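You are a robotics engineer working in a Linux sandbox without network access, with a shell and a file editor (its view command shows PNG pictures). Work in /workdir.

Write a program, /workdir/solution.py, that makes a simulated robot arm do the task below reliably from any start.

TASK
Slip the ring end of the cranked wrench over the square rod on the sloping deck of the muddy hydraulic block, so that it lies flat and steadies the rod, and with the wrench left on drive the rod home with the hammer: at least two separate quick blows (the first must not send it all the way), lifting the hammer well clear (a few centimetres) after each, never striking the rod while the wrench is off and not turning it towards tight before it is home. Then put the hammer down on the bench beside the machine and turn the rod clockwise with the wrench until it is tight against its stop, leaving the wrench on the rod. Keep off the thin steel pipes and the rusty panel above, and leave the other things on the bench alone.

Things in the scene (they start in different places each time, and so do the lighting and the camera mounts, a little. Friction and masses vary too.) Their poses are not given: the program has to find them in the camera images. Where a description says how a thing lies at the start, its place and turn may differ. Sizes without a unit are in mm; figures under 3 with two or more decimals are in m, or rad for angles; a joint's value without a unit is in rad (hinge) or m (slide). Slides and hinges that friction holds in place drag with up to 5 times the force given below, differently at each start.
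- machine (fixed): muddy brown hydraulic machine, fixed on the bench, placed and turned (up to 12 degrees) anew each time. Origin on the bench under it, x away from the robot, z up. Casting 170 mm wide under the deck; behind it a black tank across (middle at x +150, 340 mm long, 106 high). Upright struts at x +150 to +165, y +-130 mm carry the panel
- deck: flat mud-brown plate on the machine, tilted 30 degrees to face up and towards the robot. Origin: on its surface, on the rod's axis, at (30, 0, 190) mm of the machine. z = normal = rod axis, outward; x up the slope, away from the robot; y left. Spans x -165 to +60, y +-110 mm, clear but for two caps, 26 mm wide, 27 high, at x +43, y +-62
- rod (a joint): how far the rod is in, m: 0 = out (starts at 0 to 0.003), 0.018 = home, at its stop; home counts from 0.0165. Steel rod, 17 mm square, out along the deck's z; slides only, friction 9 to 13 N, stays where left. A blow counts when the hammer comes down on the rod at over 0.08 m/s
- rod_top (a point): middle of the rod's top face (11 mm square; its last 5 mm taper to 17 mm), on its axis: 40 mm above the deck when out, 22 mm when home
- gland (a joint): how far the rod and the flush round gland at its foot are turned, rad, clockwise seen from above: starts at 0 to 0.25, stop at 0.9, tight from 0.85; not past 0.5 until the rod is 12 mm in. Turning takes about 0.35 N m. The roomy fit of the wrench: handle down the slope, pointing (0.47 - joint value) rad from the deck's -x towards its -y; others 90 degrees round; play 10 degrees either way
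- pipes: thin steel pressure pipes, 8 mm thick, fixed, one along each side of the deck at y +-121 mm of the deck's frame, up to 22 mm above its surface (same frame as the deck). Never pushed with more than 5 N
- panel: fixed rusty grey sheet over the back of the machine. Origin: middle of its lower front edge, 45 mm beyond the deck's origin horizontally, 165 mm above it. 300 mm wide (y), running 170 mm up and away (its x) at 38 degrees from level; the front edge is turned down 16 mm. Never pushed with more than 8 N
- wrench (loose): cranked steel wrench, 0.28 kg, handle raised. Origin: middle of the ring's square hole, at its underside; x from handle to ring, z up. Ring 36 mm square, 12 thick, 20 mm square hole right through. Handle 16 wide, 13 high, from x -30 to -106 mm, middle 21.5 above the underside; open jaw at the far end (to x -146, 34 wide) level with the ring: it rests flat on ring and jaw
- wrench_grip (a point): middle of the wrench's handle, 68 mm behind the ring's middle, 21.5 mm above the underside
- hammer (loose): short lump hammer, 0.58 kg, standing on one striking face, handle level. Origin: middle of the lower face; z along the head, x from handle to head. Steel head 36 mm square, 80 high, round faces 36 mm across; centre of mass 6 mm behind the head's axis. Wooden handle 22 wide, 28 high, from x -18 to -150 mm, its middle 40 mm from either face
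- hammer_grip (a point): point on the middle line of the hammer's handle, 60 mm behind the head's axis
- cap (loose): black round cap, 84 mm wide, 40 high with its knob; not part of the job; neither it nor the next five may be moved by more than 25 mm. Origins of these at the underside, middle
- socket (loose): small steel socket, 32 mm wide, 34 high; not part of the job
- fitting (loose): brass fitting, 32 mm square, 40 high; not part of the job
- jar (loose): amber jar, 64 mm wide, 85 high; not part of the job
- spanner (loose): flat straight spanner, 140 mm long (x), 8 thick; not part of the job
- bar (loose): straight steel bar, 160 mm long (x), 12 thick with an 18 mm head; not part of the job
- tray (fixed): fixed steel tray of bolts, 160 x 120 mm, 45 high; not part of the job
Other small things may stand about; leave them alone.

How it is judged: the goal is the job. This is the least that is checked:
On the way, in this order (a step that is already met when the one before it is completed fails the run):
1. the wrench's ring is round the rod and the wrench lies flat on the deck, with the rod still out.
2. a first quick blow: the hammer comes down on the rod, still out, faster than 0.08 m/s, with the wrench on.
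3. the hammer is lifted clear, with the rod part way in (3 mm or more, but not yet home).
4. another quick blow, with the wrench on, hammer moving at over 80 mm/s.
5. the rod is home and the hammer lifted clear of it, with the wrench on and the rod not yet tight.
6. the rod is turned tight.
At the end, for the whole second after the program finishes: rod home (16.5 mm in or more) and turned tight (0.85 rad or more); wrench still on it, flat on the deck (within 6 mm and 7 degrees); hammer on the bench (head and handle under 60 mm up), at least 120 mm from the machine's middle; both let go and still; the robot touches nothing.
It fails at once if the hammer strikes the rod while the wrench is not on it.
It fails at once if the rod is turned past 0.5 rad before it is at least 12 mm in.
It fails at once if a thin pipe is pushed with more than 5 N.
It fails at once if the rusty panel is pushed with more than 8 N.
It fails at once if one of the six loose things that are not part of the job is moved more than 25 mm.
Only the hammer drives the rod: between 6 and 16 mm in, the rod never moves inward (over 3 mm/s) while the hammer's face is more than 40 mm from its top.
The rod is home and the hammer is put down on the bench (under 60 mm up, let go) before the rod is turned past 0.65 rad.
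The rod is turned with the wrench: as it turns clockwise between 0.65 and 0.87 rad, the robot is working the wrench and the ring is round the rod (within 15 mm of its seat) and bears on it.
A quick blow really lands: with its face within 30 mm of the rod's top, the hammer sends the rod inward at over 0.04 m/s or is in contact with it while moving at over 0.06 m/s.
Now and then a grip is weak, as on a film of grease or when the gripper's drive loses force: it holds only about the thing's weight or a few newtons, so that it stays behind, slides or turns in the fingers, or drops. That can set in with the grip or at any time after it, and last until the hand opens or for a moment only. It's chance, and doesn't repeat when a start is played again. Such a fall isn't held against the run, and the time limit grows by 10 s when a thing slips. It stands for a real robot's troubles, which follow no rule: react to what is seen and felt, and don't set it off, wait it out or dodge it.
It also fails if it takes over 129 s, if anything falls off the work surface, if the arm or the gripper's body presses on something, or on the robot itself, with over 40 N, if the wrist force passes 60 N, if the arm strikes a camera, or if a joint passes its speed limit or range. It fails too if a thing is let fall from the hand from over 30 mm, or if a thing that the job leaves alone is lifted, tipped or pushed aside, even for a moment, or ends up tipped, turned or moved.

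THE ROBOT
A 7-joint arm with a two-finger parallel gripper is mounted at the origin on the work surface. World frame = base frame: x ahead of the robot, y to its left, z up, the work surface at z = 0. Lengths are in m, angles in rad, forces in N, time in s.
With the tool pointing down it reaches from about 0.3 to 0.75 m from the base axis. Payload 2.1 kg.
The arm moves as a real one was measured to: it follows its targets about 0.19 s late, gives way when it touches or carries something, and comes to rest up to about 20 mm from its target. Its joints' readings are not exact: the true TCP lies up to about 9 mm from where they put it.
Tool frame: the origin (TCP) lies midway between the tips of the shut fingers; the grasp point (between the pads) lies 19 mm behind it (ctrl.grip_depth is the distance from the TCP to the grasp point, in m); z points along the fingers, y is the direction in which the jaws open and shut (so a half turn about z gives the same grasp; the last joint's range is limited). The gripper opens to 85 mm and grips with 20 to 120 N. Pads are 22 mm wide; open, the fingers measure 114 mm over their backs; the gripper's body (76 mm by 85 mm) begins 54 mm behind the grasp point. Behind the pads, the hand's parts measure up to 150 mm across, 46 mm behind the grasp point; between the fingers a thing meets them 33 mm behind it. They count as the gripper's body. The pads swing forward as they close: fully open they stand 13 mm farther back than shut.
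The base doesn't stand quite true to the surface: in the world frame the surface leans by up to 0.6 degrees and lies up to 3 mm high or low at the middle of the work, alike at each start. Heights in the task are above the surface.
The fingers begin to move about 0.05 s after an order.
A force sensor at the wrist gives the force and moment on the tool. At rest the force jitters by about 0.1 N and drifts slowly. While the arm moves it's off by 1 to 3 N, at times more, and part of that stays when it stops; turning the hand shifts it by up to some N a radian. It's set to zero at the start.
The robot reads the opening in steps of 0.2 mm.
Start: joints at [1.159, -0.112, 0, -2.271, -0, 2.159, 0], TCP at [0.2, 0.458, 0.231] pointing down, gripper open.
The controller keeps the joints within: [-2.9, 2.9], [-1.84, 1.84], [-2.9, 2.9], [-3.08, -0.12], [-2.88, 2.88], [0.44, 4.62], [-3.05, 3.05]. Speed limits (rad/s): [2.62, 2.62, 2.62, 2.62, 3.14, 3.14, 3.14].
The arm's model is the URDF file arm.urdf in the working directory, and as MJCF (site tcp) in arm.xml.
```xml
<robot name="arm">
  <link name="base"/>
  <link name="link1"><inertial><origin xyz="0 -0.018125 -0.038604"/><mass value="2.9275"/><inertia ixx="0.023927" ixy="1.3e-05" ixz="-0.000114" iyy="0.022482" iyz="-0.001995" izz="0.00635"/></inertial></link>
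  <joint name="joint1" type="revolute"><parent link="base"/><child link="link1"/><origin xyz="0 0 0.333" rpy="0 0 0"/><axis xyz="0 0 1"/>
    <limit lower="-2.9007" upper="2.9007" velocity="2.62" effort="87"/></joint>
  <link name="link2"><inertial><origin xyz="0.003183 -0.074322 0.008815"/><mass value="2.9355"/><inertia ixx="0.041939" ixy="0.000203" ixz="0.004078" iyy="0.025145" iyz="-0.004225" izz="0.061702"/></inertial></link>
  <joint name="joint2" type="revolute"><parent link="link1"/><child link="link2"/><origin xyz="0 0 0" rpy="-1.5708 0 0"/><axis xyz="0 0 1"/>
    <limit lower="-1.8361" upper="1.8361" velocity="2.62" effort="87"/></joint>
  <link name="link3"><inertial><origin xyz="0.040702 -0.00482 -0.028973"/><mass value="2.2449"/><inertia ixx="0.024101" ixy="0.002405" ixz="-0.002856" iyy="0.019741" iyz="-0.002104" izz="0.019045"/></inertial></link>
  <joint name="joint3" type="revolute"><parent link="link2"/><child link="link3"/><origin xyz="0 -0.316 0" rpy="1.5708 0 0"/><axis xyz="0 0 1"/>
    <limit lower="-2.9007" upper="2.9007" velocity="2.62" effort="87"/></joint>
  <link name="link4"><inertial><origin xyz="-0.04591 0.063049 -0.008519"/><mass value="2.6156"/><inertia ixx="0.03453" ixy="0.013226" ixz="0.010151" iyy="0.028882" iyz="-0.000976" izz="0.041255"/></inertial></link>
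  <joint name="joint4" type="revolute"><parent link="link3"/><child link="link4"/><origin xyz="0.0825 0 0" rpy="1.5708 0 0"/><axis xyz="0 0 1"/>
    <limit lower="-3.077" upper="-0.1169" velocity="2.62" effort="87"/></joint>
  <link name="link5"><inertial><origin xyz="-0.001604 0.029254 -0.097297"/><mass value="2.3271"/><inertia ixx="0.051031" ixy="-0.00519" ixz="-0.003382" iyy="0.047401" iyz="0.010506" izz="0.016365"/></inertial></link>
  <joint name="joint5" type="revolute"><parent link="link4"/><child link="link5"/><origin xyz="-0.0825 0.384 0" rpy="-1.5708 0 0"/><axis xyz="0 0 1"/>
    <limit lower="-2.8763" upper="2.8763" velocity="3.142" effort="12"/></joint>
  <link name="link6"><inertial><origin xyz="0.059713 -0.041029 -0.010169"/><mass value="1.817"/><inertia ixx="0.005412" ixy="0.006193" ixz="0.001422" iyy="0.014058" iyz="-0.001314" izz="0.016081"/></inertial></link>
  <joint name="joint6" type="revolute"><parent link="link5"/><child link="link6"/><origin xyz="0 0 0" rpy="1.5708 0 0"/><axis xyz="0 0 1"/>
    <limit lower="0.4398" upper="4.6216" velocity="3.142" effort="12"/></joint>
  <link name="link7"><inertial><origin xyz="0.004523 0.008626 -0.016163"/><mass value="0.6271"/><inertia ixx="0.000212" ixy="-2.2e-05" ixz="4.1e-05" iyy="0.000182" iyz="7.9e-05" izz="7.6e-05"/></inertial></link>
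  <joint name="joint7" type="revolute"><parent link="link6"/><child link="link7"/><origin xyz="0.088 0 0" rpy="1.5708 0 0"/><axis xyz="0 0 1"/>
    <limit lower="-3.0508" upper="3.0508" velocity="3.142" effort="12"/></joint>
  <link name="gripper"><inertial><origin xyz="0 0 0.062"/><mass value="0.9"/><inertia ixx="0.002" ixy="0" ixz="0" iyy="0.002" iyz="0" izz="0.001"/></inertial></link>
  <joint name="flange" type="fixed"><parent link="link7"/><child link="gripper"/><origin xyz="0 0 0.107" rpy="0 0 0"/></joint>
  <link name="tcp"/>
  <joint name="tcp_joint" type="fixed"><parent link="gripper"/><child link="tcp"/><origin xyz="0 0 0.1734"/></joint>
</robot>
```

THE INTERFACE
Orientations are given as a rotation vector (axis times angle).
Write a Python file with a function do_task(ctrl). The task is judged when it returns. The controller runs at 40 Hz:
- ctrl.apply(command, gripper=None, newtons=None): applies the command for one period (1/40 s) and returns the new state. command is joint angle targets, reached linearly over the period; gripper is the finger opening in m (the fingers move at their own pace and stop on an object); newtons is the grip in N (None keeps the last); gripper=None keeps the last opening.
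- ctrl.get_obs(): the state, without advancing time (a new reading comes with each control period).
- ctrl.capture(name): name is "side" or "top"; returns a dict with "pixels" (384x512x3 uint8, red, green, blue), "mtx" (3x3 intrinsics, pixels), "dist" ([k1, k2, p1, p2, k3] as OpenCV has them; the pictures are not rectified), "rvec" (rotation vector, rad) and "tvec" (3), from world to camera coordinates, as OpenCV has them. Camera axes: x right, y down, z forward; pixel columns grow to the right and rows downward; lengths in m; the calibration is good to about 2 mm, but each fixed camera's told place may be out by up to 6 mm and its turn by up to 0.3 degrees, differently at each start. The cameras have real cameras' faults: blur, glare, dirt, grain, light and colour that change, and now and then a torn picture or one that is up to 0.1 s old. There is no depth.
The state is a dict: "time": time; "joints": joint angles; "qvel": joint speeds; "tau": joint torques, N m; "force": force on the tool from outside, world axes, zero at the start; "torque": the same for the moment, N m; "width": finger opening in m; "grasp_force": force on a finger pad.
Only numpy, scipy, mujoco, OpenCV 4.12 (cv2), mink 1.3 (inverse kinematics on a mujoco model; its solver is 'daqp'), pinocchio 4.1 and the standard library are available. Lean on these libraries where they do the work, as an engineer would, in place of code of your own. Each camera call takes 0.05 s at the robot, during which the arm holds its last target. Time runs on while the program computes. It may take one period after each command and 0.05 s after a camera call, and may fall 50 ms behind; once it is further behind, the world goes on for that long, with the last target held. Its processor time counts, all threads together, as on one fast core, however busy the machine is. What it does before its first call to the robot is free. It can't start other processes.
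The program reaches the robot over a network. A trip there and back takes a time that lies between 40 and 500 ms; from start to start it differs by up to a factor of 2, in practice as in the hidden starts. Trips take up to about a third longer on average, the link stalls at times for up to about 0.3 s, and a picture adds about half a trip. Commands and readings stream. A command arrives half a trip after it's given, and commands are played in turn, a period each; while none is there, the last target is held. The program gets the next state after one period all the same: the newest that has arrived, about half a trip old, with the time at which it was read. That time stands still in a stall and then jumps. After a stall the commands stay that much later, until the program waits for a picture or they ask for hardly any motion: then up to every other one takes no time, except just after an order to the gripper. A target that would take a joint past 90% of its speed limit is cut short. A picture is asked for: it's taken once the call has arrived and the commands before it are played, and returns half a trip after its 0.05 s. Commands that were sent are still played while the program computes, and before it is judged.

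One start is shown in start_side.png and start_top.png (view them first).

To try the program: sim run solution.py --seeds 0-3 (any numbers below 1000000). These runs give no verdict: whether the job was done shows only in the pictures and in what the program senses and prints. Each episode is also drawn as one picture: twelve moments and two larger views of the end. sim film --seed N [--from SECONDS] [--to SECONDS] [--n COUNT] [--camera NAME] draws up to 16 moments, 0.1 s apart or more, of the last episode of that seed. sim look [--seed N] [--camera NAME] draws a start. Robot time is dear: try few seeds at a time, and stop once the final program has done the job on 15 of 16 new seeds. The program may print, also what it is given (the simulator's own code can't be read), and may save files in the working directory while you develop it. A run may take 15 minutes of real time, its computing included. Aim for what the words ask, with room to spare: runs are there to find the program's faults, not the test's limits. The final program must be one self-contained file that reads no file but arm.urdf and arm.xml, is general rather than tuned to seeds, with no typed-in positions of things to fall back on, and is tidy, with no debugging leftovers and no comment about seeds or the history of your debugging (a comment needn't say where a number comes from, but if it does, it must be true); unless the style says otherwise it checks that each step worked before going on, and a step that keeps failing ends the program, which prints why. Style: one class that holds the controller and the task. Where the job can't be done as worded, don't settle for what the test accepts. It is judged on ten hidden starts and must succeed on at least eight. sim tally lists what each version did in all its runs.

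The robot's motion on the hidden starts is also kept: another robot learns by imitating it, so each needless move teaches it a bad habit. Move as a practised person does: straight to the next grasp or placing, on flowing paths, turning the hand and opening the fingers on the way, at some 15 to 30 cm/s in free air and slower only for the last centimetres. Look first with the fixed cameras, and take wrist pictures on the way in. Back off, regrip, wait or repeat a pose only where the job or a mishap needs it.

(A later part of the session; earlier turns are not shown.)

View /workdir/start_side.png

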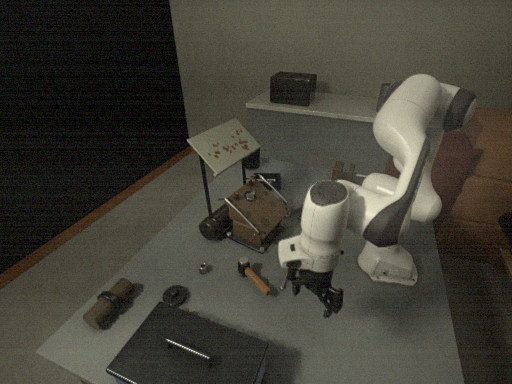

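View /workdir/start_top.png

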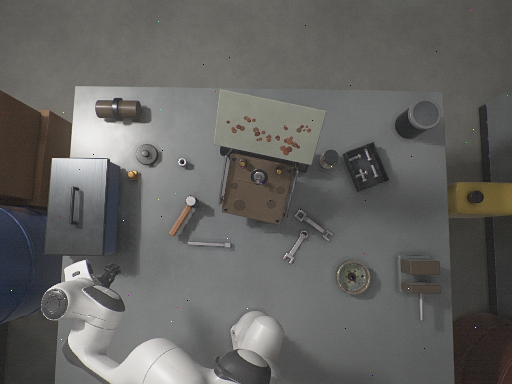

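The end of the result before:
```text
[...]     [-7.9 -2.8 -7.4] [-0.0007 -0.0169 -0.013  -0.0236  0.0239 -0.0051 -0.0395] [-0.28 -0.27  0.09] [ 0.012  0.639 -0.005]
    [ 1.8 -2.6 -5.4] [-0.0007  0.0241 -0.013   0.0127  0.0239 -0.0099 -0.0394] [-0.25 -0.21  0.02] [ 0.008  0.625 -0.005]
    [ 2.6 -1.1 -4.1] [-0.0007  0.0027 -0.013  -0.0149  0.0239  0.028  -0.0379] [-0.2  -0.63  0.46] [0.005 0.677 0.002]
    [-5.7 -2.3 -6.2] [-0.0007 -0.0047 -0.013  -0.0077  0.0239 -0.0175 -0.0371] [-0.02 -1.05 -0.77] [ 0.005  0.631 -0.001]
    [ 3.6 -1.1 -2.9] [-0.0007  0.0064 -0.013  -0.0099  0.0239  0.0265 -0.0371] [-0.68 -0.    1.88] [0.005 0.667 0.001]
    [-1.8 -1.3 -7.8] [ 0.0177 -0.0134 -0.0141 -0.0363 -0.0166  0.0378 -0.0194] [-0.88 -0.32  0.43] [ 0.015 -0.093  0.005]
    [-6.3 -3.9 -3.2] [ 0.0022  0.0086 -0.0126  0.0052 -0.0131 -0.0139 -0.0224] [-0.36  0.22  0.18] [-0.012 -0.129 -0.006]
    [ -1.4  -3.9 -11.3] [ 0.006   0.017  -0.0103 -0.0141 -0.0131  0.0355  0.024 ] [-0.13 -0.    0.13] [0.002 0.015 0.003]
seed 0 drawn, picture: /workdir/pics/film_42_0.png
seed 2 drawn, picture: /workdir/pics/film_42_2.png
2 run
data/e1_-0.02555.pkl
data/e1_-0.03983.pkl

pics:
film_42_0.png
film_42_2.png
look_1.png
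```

```bash
cd /workdir; cat > id1.py <<'E'
import numpy as np,pickle,mujoco
np.set_printoptions(precision=3,suppress=True,linewidth=170)
m=mujoco.MjModel.from_xml_path('arm.xml');d=mujoco.MjData(m)
for f in ('data/e1_-0.03983.pkl','data/e1_-0.02555.pkl'):
    L=pickle.load(open(f,'rb'))
    C=np.array([l[0] for l in L]);g=lambda k:np.array([l[1][k] for l in L]);t=g('time');Q=g('joints');V=g('qvel');T=g('tau')
    print((np.arange(1,len(t)+1)*.025-t)[::25]); print(t[:30])
    G=[];J=[]
    for q,v in zip(Q,V):
        d.qpos[:]=q;d.qvel[:]=v;mujoco.mj_forward(m,d);G.append(d.qfrc_bias.copy());jp=np.zeros((3,7));jr=jp.copy();mujoco.mj_jacBody(m,d,jp,jr,m.body('gripper').id);J.append(np.vstack([jp,jr]))
    G=np.array(G);J=np.array(J);U=T-G
    if '398' in f:
      for i in list(range(0,125,6))+[205,405,490,620,750,835]: print(i,(C[i]-Q[i])*100,U[i],V[i])
E
python id1.py
```

View /workdir/pics/film_42_2.png

```text
[0.025 0.108 0.108 0.108 0.1   0.125 0.117 0.1   0.092 0.092 0.133 0.117 0.15  0.1   0.142 0.142 0.1   0.125 0.133 0.108 0.125 0.1   0.108 0.092 0.117 0.092 0.108 0.108
 0.1   0.108 0.108 0.167 0.15  0.142 0.133 0.133 0.117 0.092 0.092 0.092 0.108 0.125 0.108 0.092 0.142 0.133 0.1   0.1   0.142 0.092 0.125 0.1   0.108 0.117]
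[0.    0.    0.    0.    0.    0.    0.008 0.033 0.033 0.033 0.033 0.183 0.208 0.233 0.258 0.308 0.333 0.358 0.375 0.4   0.425 0.45  0.467 0.492 0.517 0.542 0.567 0.592
 0.617 0.658]
0 [ 0.001 -0.    -0.002 -0.001 -0.     0.001  0.001] [-0.096 -0.317 -0.128  0.321  0.004  0.1   -0.009] [ 0.001  0.     0.001 -0.001  0.     0.     0.   ]
6 [-0.426 -0.107  0.002 -0.273 -0.002  0.173  0.092] [-0.094 -0.312 -0.109  0.317 -0.004  0.106 -0.015] [ 0.     0.    -0.001  0.001  0.001  0.001 -0.001]
12 [-2.417 -0.569  0.001 -1.485 -0.008  0.938  0.484] [-0.084  0.071 -0.117  0.004 -0.015  0.008 -0.01 ] [-0.001  0.002  0.     0.     0.    -0.002 -0.001]
18 [-6.581 -1.418  0.001 -3.735 -0.009  2.491  1.242] [-0.109 -0.232 -0.139  0.175  0.011  0.082  0.012] [-0.001  0.007  0.    -0.     0.    -0.001 -0.   ]
24 [-12.982  -2.071   0.041  -6.528  -0.02    4.783   2.241] [-1.029 -0.205 -0.66   0.061  0.006  0.107  0.124] [-0.    -0.001 -0.014 -0.01   0.001 -0.001 -0.001]
30 [-20.752  -1.873   0.565  -8.654  -0.027   7.58    3.339] [-2.556 -0.517 -1.444 -0.164  0.016  0.452  0.302] [-0.095  0.    -0.025 -0.047  0.001 -0.     0.001]
36 [-27.412  -0.459   0.807  -9.223  -0.031  10.278   4.455] [-2.707 -0.878 -1.613 -0.216  0.012  0.662  0.416] [-0.26  -0.    -0.021 -0.098  0.     0.064  0.001]
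42 [-31.06    2.12    1.103  -7.391  -0.023  11.376   5.555] [-2.295 -1.073 -1.214 -0.06   0.023  0.663  0.488] [-0.422  0.    -0.025 -0.157 -0.     0.146  0.012]
48 [-31.28    5.281   1.437  -3.821  -0.016  11.055   6.302] [-1.724 -0.76  -0.666  0.21   0.023  0.674  0.473] [-0.541 -0.    -0.025 -0.181  0.     0.188  0.033]
54 [-31.148   8.186   1.63   -0.618  -0.011  10.653   6.917] [-1.33  -0.12  -0.319  0.369 -0.     0.695  0.48 ] [-0.588  0.003 -0.022 -0.17   0.001  0.195  0.039]
60 [-21.929   9.116   1.911   2.973  -0.005   7.491   6.54 ] [-0.474  0.453  0.471  0.393  0.051  0.703  0.493] [-0.586  0.114 -0.011 -0.051 -0.001  0.186  0.057]
66 [-14.623   7.557   2.005   3.703  -0.      4.966   5.815] [-0.094  0.002  0.893  0.986  0.075  0.655  0.512] [-0.492  0.173 -0.006 -0.001 -0.001  0.183  0.067]
72 [-9.927  5.805  2.021  3.773 -0.003  3.108  5.109] [ 0.07  -0.449  1.092  1.958  0.121  0.658  0.537] [-0.398  0.166 -0.002  0.001  0.     0.164  0.068]
78 [-4.667  3.344  2.021  3.472 -0.003  1.033  4.038] [ 0.106 -0.824  1.297  2.436  0.152  0.703  0.526] [-0.229  0.127 -0.001  0.044 -0.     0.078  0.059]
84 [-2.337  1.816  2.02   2.681 -0.002  0.354  3.272] [-0.193 -0.73   1.245  2.088  0.178  0.681  0.542] [-0.086  0.074  0.001  0.051  0.001  0.018  0.043]
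90 [-1.779  1.144  2.025  2.081  0.001  0.277  2.668] [-0.857 -0.391  0.855  1.891  0.215  0.632  0.542] [ 0.003  0.015  0.002  0.017 -0.002  0.001  0.029]
96 [-1.774  1.099  2.021  1.958  0.002  0.276  2.416] [-0.87  -0.24   0.88   1.905  0.193  0.601  0.516] [ 0.001  0.001  0.003  0.005  0.    -0.     0.008]
102 [-1.777  1.098  2.025  1.934  0.003  0.277  2.349] [-0.839 -0.259  0.865  1.927  0.223  0.615  0.556] [-0.001  0.     0.    -0.    -0.    -0.001  0.001]
108 [-1.777  1.101  2.02   1.934 -0.     0.276  2.335] [-0.85  -0.235  0.861  1.901  0.218  0.619  0.532] [ 0.002 -0.001  0.    -0.001 -0.001 -0.    -0.   ]
114 [-1.775  1.1    2.018  1.933  0.004  0.276  2.332] [-0.869 -0.265  0.84   1.917  0.211  0.59   0.548] [ 0.     0.001  0.002  0.     0.001 -0.001 -0.   ]
120 [-1.776  1.105  2.023  1.93  -0.006  0.277  2.326] [-0.85  -0.241  0.88   1.919  0.216  0.583  0.528] [-0. -0.  0.  0. -0.  0. -0.]
205 [-1.78  -0.531  2.025 -0.542  0.003  1.507  2.32 ] [-0.849 -0.605  0.884  0.334  0.254  0.661  0.561] [-0.     0.001  0.     0.001 -0.     0.001  0.001]
405 [-2.49  -2.372  2.023 -1.469  2.343  1.692 -3.561] [-1.076 -1.686  0.84   0.403  0.643  0.847 -0.543] [ 0.001  0.001 -0.    -0.     0.     0.001  0.   ]
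490 [-0.167 -2.308  1.346 -1.423  0.031  1.674  0.655] [ 0.634 -1.647  1.291  0.402 -0.082  0.836  0.05 ] [ 0.    -0.    -0.001 -0.002  0.    -0.001 -0.001]
620 [-2.233 -2.144  1.346 -1.278  2.244  1.624 -3.78 ] [-1.232 -1.565  0.232  0.48   0.604  0.85  -0.555] [ 0.001 -0.    -0.001 -0.001 -0.001  0.001 -0.001]
750 [ 0.072  1.692  1.304  2.366 -2.39   0.508  3.944] [ 0.622 -0.007  1.323  2.37  -0.925  0.692  0.526] [ 0.001 -0.001  0.    -0.     0.     0.    -0.   ]
835 [ 0.074 -2.406  1.306 -1.27  -2.387  0.992  3.946] [ 0.595 -1.642  1.289  0.405 -0.916  0.597  0.52 ] [-0.    -0.    -0.     0.     0.001  0.001 -0.001]
[0.025 0.192 0.175 0.217 0.158 0.225 0.183 0.183 0.233 0.183 0.233 0.175 0.208 0.175 0.242 0.167 0.225 0.167 0.183 0.2   0.15  0.175 0.183 0.183 0.167 0.2   0.167 0.167
 0.275 0.183 0.158 0.167 0.233 0.192 0.225 0.225 0.167 0.192 0.2   0.342 0.158 0.158 0.192 0.175 0.167 0.192 0.358 0.183 0.175 0.158 0.158 0.158 0.167 0.175]
[0.    0.    0.    0.    0.    0.    0.    0.    0.017 0.042 0.067 0.092 0.117 0.142 0.208 0.233 0.258 0.267 0.267 0.325 0.35  0.375 0.4   0.425 0.45  0.458 0.483 0.508
 0.533 0.558]
```

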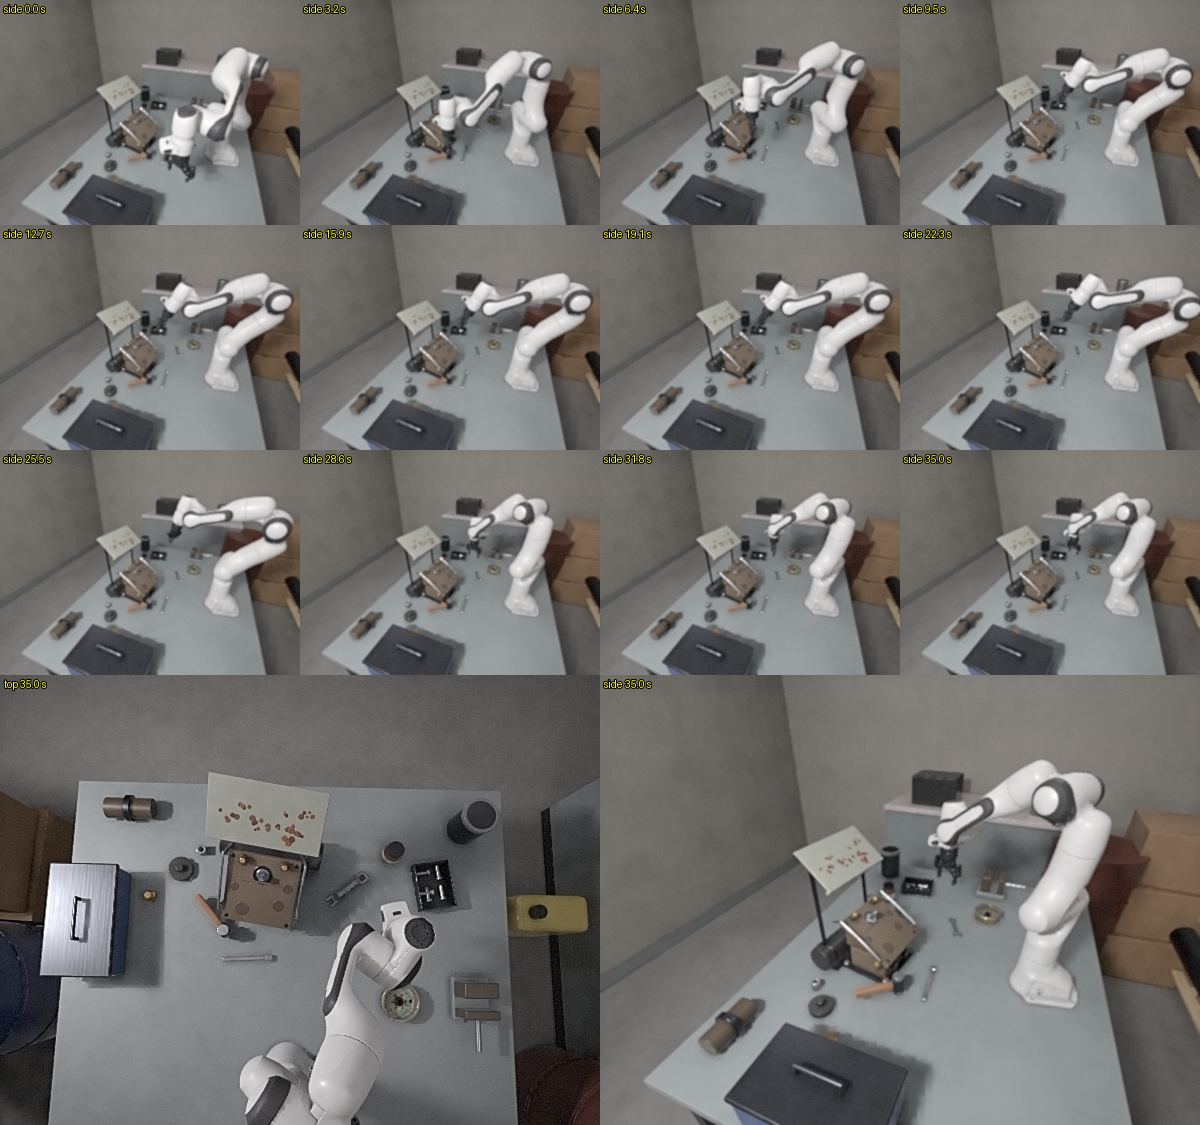

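```bash
cd /workdir; cat > id2.py <<'E'
import numpy as np,pickle,mujoco
np.set_printoptions(precision=3,suppress=True,linewidth=170)
m=mujoco.MjModel.from_xml_path('arm.xml');d=mujoco.MjData(m)
for f in ('data/e1_-0.03983.pkl','data/e1_-0.02555.pkl'):
    L=pickle.load(open(f,'rb'))
    C=np.array([l[0] for l in L]);g=lambda k:np.array([l[1][k] for l in L]);t=g('time');Q=g('joints');V=g('qvel');T=g('tau')
    tc=np.arange(1,len(t)+1)*.025
    _,u=np.unique(t,return_index=True);t,Q,V,T=t[u],Q[u],V[u],T[u]
    G=[];J=[];M=[]
    for q,v in zip(Q,V):
        d.qpos[:]=q;d.qvel[:]=v;mujoco.mj_forward(m,d);G.append(d.qfrc_bias.copy());jp=np.zeros((3,7));jr=jp.copy();mujoco.mj_jacBody(m,d,jp,jr,m.body('gripper').id);J.append(np.vstack([jp,jr]))
        mm=np.zeros((7,7))
        for k in range(7): mujoco.mj_mulM(m,d,mm[k],np.eye(7)[k].copy())
        M.append(mm)
    G=np.array(G);J=np.array(J);U=T-G;M=np.array(M)
    Ci=lambda tt:np.array([np.interp(tt,tc,C[:,k]) for k in range(7)]).T
    JP=np.einsum('nij,nik->njk',J[:,:3],J[:,:3]);JR=np.einsum('nij,nik->njk',J[:,3:],J[:,3:])
    def reg(E): return np.concatenate([E[:,:,None]*np.eye(7),JP@E[:,:,None],JR@E[:,:,None]],2)
    I=np.tile(np.eye(7),(len(t),1,1))
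    st=(np.abs(Ci(t)-Ci(t-.6)).max(1)<1e-4)&(abs(V).max(1)<.005)
    A=np.concatenate([reg(Ci(t)-Q),I],2)[st].reshape(-1,16);x=np.linalg.lstsq(A,U[st].ravel(),rcond=None)[0];print('static',x,np.std(A@x-U[st].ravel()))
    dl=np.full(len(t),.15);xx=np.r_[x[:9],4,6,5,5,3,2,1,37,2,x[9:]]
    from scipy.ndimage import uniform_filter1d as uf, gaussian_filter1d as gf
    ds=np.arange(0,.6,.005)
    for it in range(8):
        r=np.array([uf(((np.concatenate([reg(Ci(t-k)-Q),-reg(V),I],2)@xx-U)**2).sum(1),9) for k in ds]);dl=ds[r.argmin(0)]
        A=np.concatenate([reg(Ci(t-dl)-Q),-reg(V),I],2).reshape(-1,25);xx=np.linalg.lstsq(A,U.ravel(),rcond=None)[0]
    print(xx,np.std(A@xx-U.ravel()));print(dl[abs(V).max(1)>.1][::15])
    tu=np.arange(0,t[-1],.025);acc=np.array([np.interp(t,tu,gf(np.interp(tu,t,V[:,k]),1.5,order=1)/.025) for k in range(7)]).T
    F=U-(M@acc[:,:,None])[...,0]-xx[18:]
    for k in range(7):
        print(k,[ '%.2f(%.2f)'%(np.median(F[s,k]),np.std(F[s,k])) if (s:=(V[:,k]>a)&(V[:,k]<b)).sum()>3 else '-' for a,b in [(-3,-.3),(-.3,-.1),(-.1,-.03),(-.03,-.005),(.005,.03),(.03,.1),(.1,.3),(.3,3)]])
E
python id2.py
```

```text
static [ 42.099  29.465  46.631  25.876  34.988  25.083  10.328 387.783  13.668   0.001   0.145  -0.042   0.016  -0.004   0.006   0.026] 0.04083182560768814
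[ 40.562  31.468  42.418  24.617  35.656  26.345  10.031 392.737  12.148   5.37    6.77    3.938   5.429   2.915   2.525   1.074  36.268   1.479  -0.03    0.18    0.002
   0.044  -0.001   0.015   0.027] 0.08399210795462143
[0.305 0.305 0.31  0.31  0.215 0.215 0.215 0.245 0.19  0.185 0.19  0.225 0.23  0.215 0.24  0.19  0.335 0.225 0.235 0.285 0.29  0.29  0.24  0.24  0.24  0.305 0.415 0.42
 0.41  0.35 ]
0 ['-1.07(0.14)', '-1.16(0.04)', '-1.20(0.02)', '-1.21(0.03)', '0.68(0.03)', '0.65(0.02)', '-', '-']
1 ['-2.10(0.25)', '-2.03(0.31)', '-2.43(0.34)', '-2.13(0.41)', '-0.29(0.13)', '-0.31(0.10)', '-0.32(0.13)', '-0.24(0.18)']
2 ['-', '-', '-0.20(0.04)', '-0.03(0.09)', '1.35(0.03)', '-', '-', '-']
3 ['0.37(0.13)', '0.28(0.16)', '0.37(0.16)', '0.20(0.18)', '2.12(0.19)', '2.07(0.23)', '2.06(0.27)', '2.24(0.07)']
4 ['-', '-0.97(0.03)', '-0.96(0.03)', '-1.01(0.03)', '0.84(0.11)', '0.63(0.07)', '0.77(0.09)', '-']
5 ['-0.67(0.11)', '-0.68(0.09)', '-0.67(0.08)', '-0.60(0.09)', '0.84(0.09)', '0.66(0.07)', '0.66(0.09)', '0.74(0.06)']
6 ['-0.56(0.07)', '-0.56(0.02)', '-0.57(0.01)', '-0.56(0.02)', '0.51(0.02)', '0.50(0.03)', '0.51(0.02)', '0.45(0.05)']
static [ 41.719  29.173  47.378  25.751  34.979  25.008  10.283 389.88   13.673  -0.006   0.146  -0.057   0.011  -0.004   0.005   0.026] 0.04038357263634255
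[ 40.796  30.153  45.536  25.201  35.277  25.37   10.208 396.015  13.725   5.498   6.606   3.798   5.69    3.021   2.369   1.181  36.286   1.83   -0.018   0.19   -0.039
   0.015   0.002  -0.001   0.03 ] 0.06566404622301784
[0.29  0.29  0.29  0.29  0.345 0.305 0.315 0.355 0.35  0.35  0.355 0.335 0.265 0.41  0.3   0.455 0.455 0.455 0.46  0.46  0.46  0.44  0.44  0.385 0.385 0.41  0.385 0.38 ]
0 ['-1.09(0.07)', '-1.17(0.04)', '-1.22(0.02)', '-1.23(0.04)', '0.67(0.04)', '0.65(0.01)', '-', '-']
1 ['-2.10(0.27)', '-1.97(0.31)', '-2.45(0.33)', '-1.97(0.38)', '-0.31(0.18)', '-0.31(0.11)', '-0.32(0.15)', '-0.26(0.17)']
2 ['-', '-', '-0.12(0.09)', '0.01(0.09)', '1.38(0.04)', '-', '-', '-']
3 ['0.42(0.13)', '0.26(0.18)', '0.38(0.16)', '0.21(0.17)', '2.07(0.20)', '2.19(0.22)', '2.14(0.28)', '2.27(0.08)']
4 ['-', '-0.98(0.04)', '-0.96(0.03)', '-0.96(0.03)', '0.64(0.11)', '0.63(0.08)', '0.79(0.09)', '-']
5 ['-0.66(0.11)', '-0.66(0.09)', '-0.68(0.08)', '-0.58(0.09)', '0.85(0.09)', '0.68(0.09)', '0.67(0.08)', '0.77(0.07)']
6 ['-0.56(0.05)', '-0.56(0.03)', '-0.57(0.02)', '-0.57(0.01)', '0.51(0.02)', '0.49(0.03)', '0.50(0.02)', '0.45(0.03)']
```

```bash
cd /workdir; cat > v2.py <<'E'
import numpy as np,pickle,cv2,time
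from scipy.spatial.transform import Rotation as Ro
cv2.setNumThreads(1)
def pose(p=(0,0,0),**k):
    T=np.eye(4);T[:3,3]=p
    for a,v in k.items(): T[:3,:3]=T[:3,:3]@Ro.from_euler(a,v).as_matrix()
    return T
def tf(T,P): return P@T[:3,:3].T+T[:3,3]
class View:
    def __init__(s,shots):
        c=shots[0];s.K,s.dist=c['mtx'],c['dist'];s.R=cv2.Rodrigues(c['rvec'])[0];s.t=c['tvec'];s.eye=-s.R.T@s.t
        s.img=np.mean([c['pixels'] for c in shots],0).astype(np.float32)
    def project(s,P):
        X=P@s.R.T+s.t;x=X[...,:2]/X[...,2:];r=(x*x).sum(-1,keepdims=True);k=s.dist
        return x*(1+r*(k[0]+r*(k[1]+r*k[4])))*[s.K[0,0],s.K[1,1]]+s.K[:2,2]
    def rect(s,T,xs,ys,img=None):
        X,Y=np.meshgrid(xs,ys);uv=s.project(tf(T,np.dstack([X,Y,0*X]))).astype(np.float32)
        return cv2.remap(s.img if img is None else img,uv,None,cv2.INTER_CUBIC,borderMode=cv2.BORDER_REPLICATE)
def orient(im,floor):
    gx=cv2.Scharr(im,-1,1,0)/32;gy=cv2.Scharr(im,-1,0,1)/32
    if im.ndim==2: gx,gy=gx[...,None],gy[...,None]
    a,b,c=(gx*gx).mean(2),(gy*gy).mean(2),(gx*gy).mean(2);e=a+b
    if floor is None: floor=6*np.median(e)
    return np.dstack([a-b,2*c])/(e+floor+.5*cv2.GaussianBlur(e,(0,0),3))[...,None]
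def search(v,z,draw,half,angles,res=.003,n=4):
    xs=np.arange(.15,.8,res);ys=np.arange(-.52,.52,res)
    F=orient(v.rect(pose((0,0,z)),xs,ys,np.log(v.img+10)),None)
    h=int(half/res);best=None;S=[]
    for a in angles:
        im=np.zeros(((2*h+1)*4,)*2,np.uint8)
        for P,val in draw:
            q=P@np.array([[np.cos(a),np.sin(a)],[-np.sin(a),np.cos(a)]]);cv2.fillPoly(im,[np.int32(((q/res+h+.5)*4-.5)*16)],val,shift=4)
        t=orient(cv2.GaussianBlur(cv2.resize(im.astype(np.float32)/255,None,fx=.25,fy=.25,interpolation=cv2.INTER_AREA),(0,0),.6),.01)
        S.append(cv2.matchTemplate(F,t,cv2.TM_CCORR)/(t*t).sum())
    S=np.array(S);B=S.max(0);A=S.argmax(0);out=[]
    for k in range(n):
        i,j=np.unravel_index(B.argmax(),B.shape);out.append((B[i,j],xs[j+h],ys[i+h],angles[A[i,j]]));cv2.circle(B,(int(j),int(i)),12,-1,-1)
    return out
def rc(a,b,w): return np.array([[a,-w],[b,-w],[b,w],[a,w]])/1000
W=[(rc(*r)+[.064,0],v) for r,v in [((-18,18,18),255),((-10,10,10),0),((-120,-18,8),255),((-146,-116,17),255),((-147,-128,9),0)]]
cir=lambda r:r*np.c_[np.cos(np.arange(20)*np.pi/10),np.sin(np.arange(20)*np.pi/10)]
if __name__=='__main__':
    ims=[]
    for s in range(40):
        D=pickle.load(open(f'data/s{s}.pkl','rb'));v=View(D['top'][:2]);t0=time.process_time()
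        o=search(v,.015,W,.09,np.arange(72)*np.pi/36);print(s,np.round(o[:3],3).tolist(),round(time.process_time()-t0,2))
        im=np.vstack([v.rect(pose((c[1],c[2],.015),z=c[3]),np.arange(-.1,.1,.0006),np.arange(-.03,.03,.0006))[:100,:333] for c in o[:2]])[...,::-1].clip(0,255).astype(np.uint8).copy()
        cv2.putText(im,str(s),(2,15),0,.5,(0,255,255),1);ims.append(im)
    cv2.imwrite('a.png',np.vstack([np.hstack(ims[i:i+5]) for i in range(0,40,5)]))
E
python v2.py
```

View /workdir/a.png

```text
0 [[0.521, 0.414, -0.307, 1.92], [0.456, 0.459, 0.248, 5.149], [0.428, 0.642, 0.23, 3.054]] 0.35
1 [[0.569, 0.417, -0.235, 4.276], [0.503, 0.573, 0.308, 4.8], [0.453, 0.336, 0.164, 4.276]] 0.32
2 [[0.447, 0.486, 0.263, 3.84], [0.427, 0.663, 0.227, 0.0], [0.411, 0.615, 0.23, 0.0]] 0.33
3 [[0.492, 0.423, -0.256, 4.712], [0.449, 0.387, 0.305, 4.887], [0.428, 0.396, 0.362, 4.887]] 0.32
4 [[0.453, 0.564, -0.394, 2.269], [0.442, 0.684, 0.215, 0.0], [0.439, 0.462, 0.269, 2.967]] 0.32
5 [[0.455, 0.654, 0.146, 3.142], [0.453, 0.444, -0.169, 0.262], [0.448, 0.558, 0.293, 2.356]] 0.31
6 [[0.442, 0.558, 0.389, 2.88], [0.366, 0.309, -0.172, 5.149], [0.339, 0.588, -0.124, 4.538]] 0.32
7 [[0.587, 0.465, -0.406, 2.094], [0.451, 0.603, 0.296, 0.0], [0.436, 0.558, 0.296, 3.142]] 0.32
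8 [[0.581, 0.528, 0.353, 4.625], [0.469, 0.504, -0.406, 0.349], [0.445, 0.33, -0.184, 4.887]] 0.33
9 [[0.492, 0.435, 0.365, 1.571], [0.363, 0.495, 0.428, 3.142], [0.357, 0.36, -0.187, 4.887]] 0.32
10 [[0.529, 0.426, -0.238, 3.403], [0.437, 0.561, 0.188, 0.0], [0.406, 0.381, 0.425, 3.229]] 0.32
11 [[0.53, 0.417, -0.247, 4.363], [0.481, 0.516, 0.236, 2.88], [0.439, 0.348, -0.214, 4.8]] 0.33
12 [[0.596, 0.462, -0.331, 2.356], [0.43, 0.435, 0.416, 2.182], [0.403, 0.309, 0.185, 4.102]] 0.33
13 [[0.505, 0.531, -0.223, 3.752], [0.375, 0.594, 0.161, 0.087], [0.364, 0.378, -0.226, 5.323]] 0.33
14 [[0.587, 0.564, 0.371, 4.712], [0.434, 0.693, 0.14, 1.745], [0.433, 0.708, 0.05, 4.887]] 0.32
15 [[0.59, 0.51, 0.263, 2.007], [0.446, 0.672, 0.026, 1.396], [0.44, 0.312, -0.22, 4.538]] 0.32
16 [[0.509, 0.474, -0.253, 2.269], [0.443, 0.54, 0.239, 5.236], [0.363, 0.516, 0.275, 2.007]] 0.31
17 [[0.466, 0.552, 0.266, 0.262], [0.442, 0.435, -0.346, 0.0], [0.435, 0.645, 0.02, 6.196]] 0.31
18 [[0.535, 0.48, 0.269, 4.712], [0.471, 0.474, -0.286, 0.436], [0.442, 0.642, 0.197, 3.054]] 0.31
19 [[0.493, 0.468, 0.32, 0.087], [0.457, 0.372, -0.265, 5.934], [0.429, 0.315, -0.157, 4.538]] 0.31
20 [[0.659, 0.381, 0.197, 5.585], [0.449, 0.429, -0.295, 2.007], [0.409, 0.657, -0.262, 6.109]] 0.31
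21 [[0.491, 0.531, 0.308, 2.182], [0.423, 0.66, 0.179, 0.0], [0.421, 0.705, -0.01, 4.538]] 0.31
22 [[0.447, 0.486, 0.392, 3.316], [0.443, 0.453, -0.259, 0.175], [0.412, 0.384, 0.191, 4.538]] 0.31
23 [[0.575, 0.462, -0.319, 2.793], [0.426, 0.453, 0.422, 0.611], [0.385, 0.672, -0.172, 6.021]] 0.31
24 [[0.581, 0.405, -0.208, 1.745], [0.463, 0.324, -0.175, 4.712], [0.456, 0.531, 0.266, 2.007]] 0.3
25 [[0.484, 0.465, -0.394, 1.396], [0.452, 0.393, 0.32, 5.149], [0.451, 0.642, 0.143, 1.571]] 0.31
26 [[0.52, 0.36, -0.388, 2.618], [0.511, 0.444, 0.329, 1.92], [0.413, 0.684, 0.173, 1.745]] 0.31
27 [[0.566, 0.585, -0.208, 3.665], [0.453, 0.666, 0.227, 0.0], [0.447, 0.3, -0.178, 5.061]] 0.32
28 [[0.521, 0.522, -0.304, 3.491], [0.484, 0.354, -0.172, 4.712], [0.441, 0.603, 0.119, 3.054]] 0.31
29 [[0.59, 0.564, -0.196, 3.229], [0.49, 0.531, 0.209, 4.102], [0.443, 0.702, 0.122, 0.0]] 0.31
30 [[0.534, 0.483, 0.323, 3.927], [0.473, 0.648, -0.025, 4.712], [0.454, 0.645, 0.068, 1.571]] 0.31
31 [[0.456, 0.414, -0.31, 1.134], [0.434, 0.498, 0.323, 1.571], [0.386, 0.66, 0.191, 3.229]] 0.31
32 [[0.484, 0.474, -0.22, 1.92], [0.473, 0.645, -0.031, 4.625], [0.457, 0.654, 0.101, 1.571]] 0.31
33 [[0.479, 0.534, -0.313, 4.363], [0.462, 0.471, 0.41, 4.189], [0.438, 0.675, -0.175, 4.538]] 0.32
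34 [[0.497, 0.453, 0.326, 4.625], [0.471, 0.489, -0.352, 5.236], [0.462, 0.648, -0.109, 4.712]] 0.31
35 [[0.503, 0.393, 0.272, 4.538], [0.486, 0.513, -0.187, 5.061], [0.423, 0.306, 0.11, 4.625]] 0.32
36 [[0.584, 0.477, -0.328, 2.618], [0.459, 0.603, 0.236, 5.498], [0.42, 0.528, -0.076, 1.571]] 0.33
37 [[0.513, 0.393, -0.247, 3.491], [0.48, 0.555, 0.329, 4.712], [0.412, 0.594, 0.062, 6.109]] 0.32
38 [[0.594, 0.441, 0.221, 1.745], [0.447, 0.528, -0.343, 3.229], [0.444, 0.333, 0.119, 5.061]] 0.32
39 [[0.451, 0.405, -0.331, 6.196], [0.431, 0.447, 0.377, 4.451], [0.411, 0.303, -0.235, 4.538]] 0.31
```

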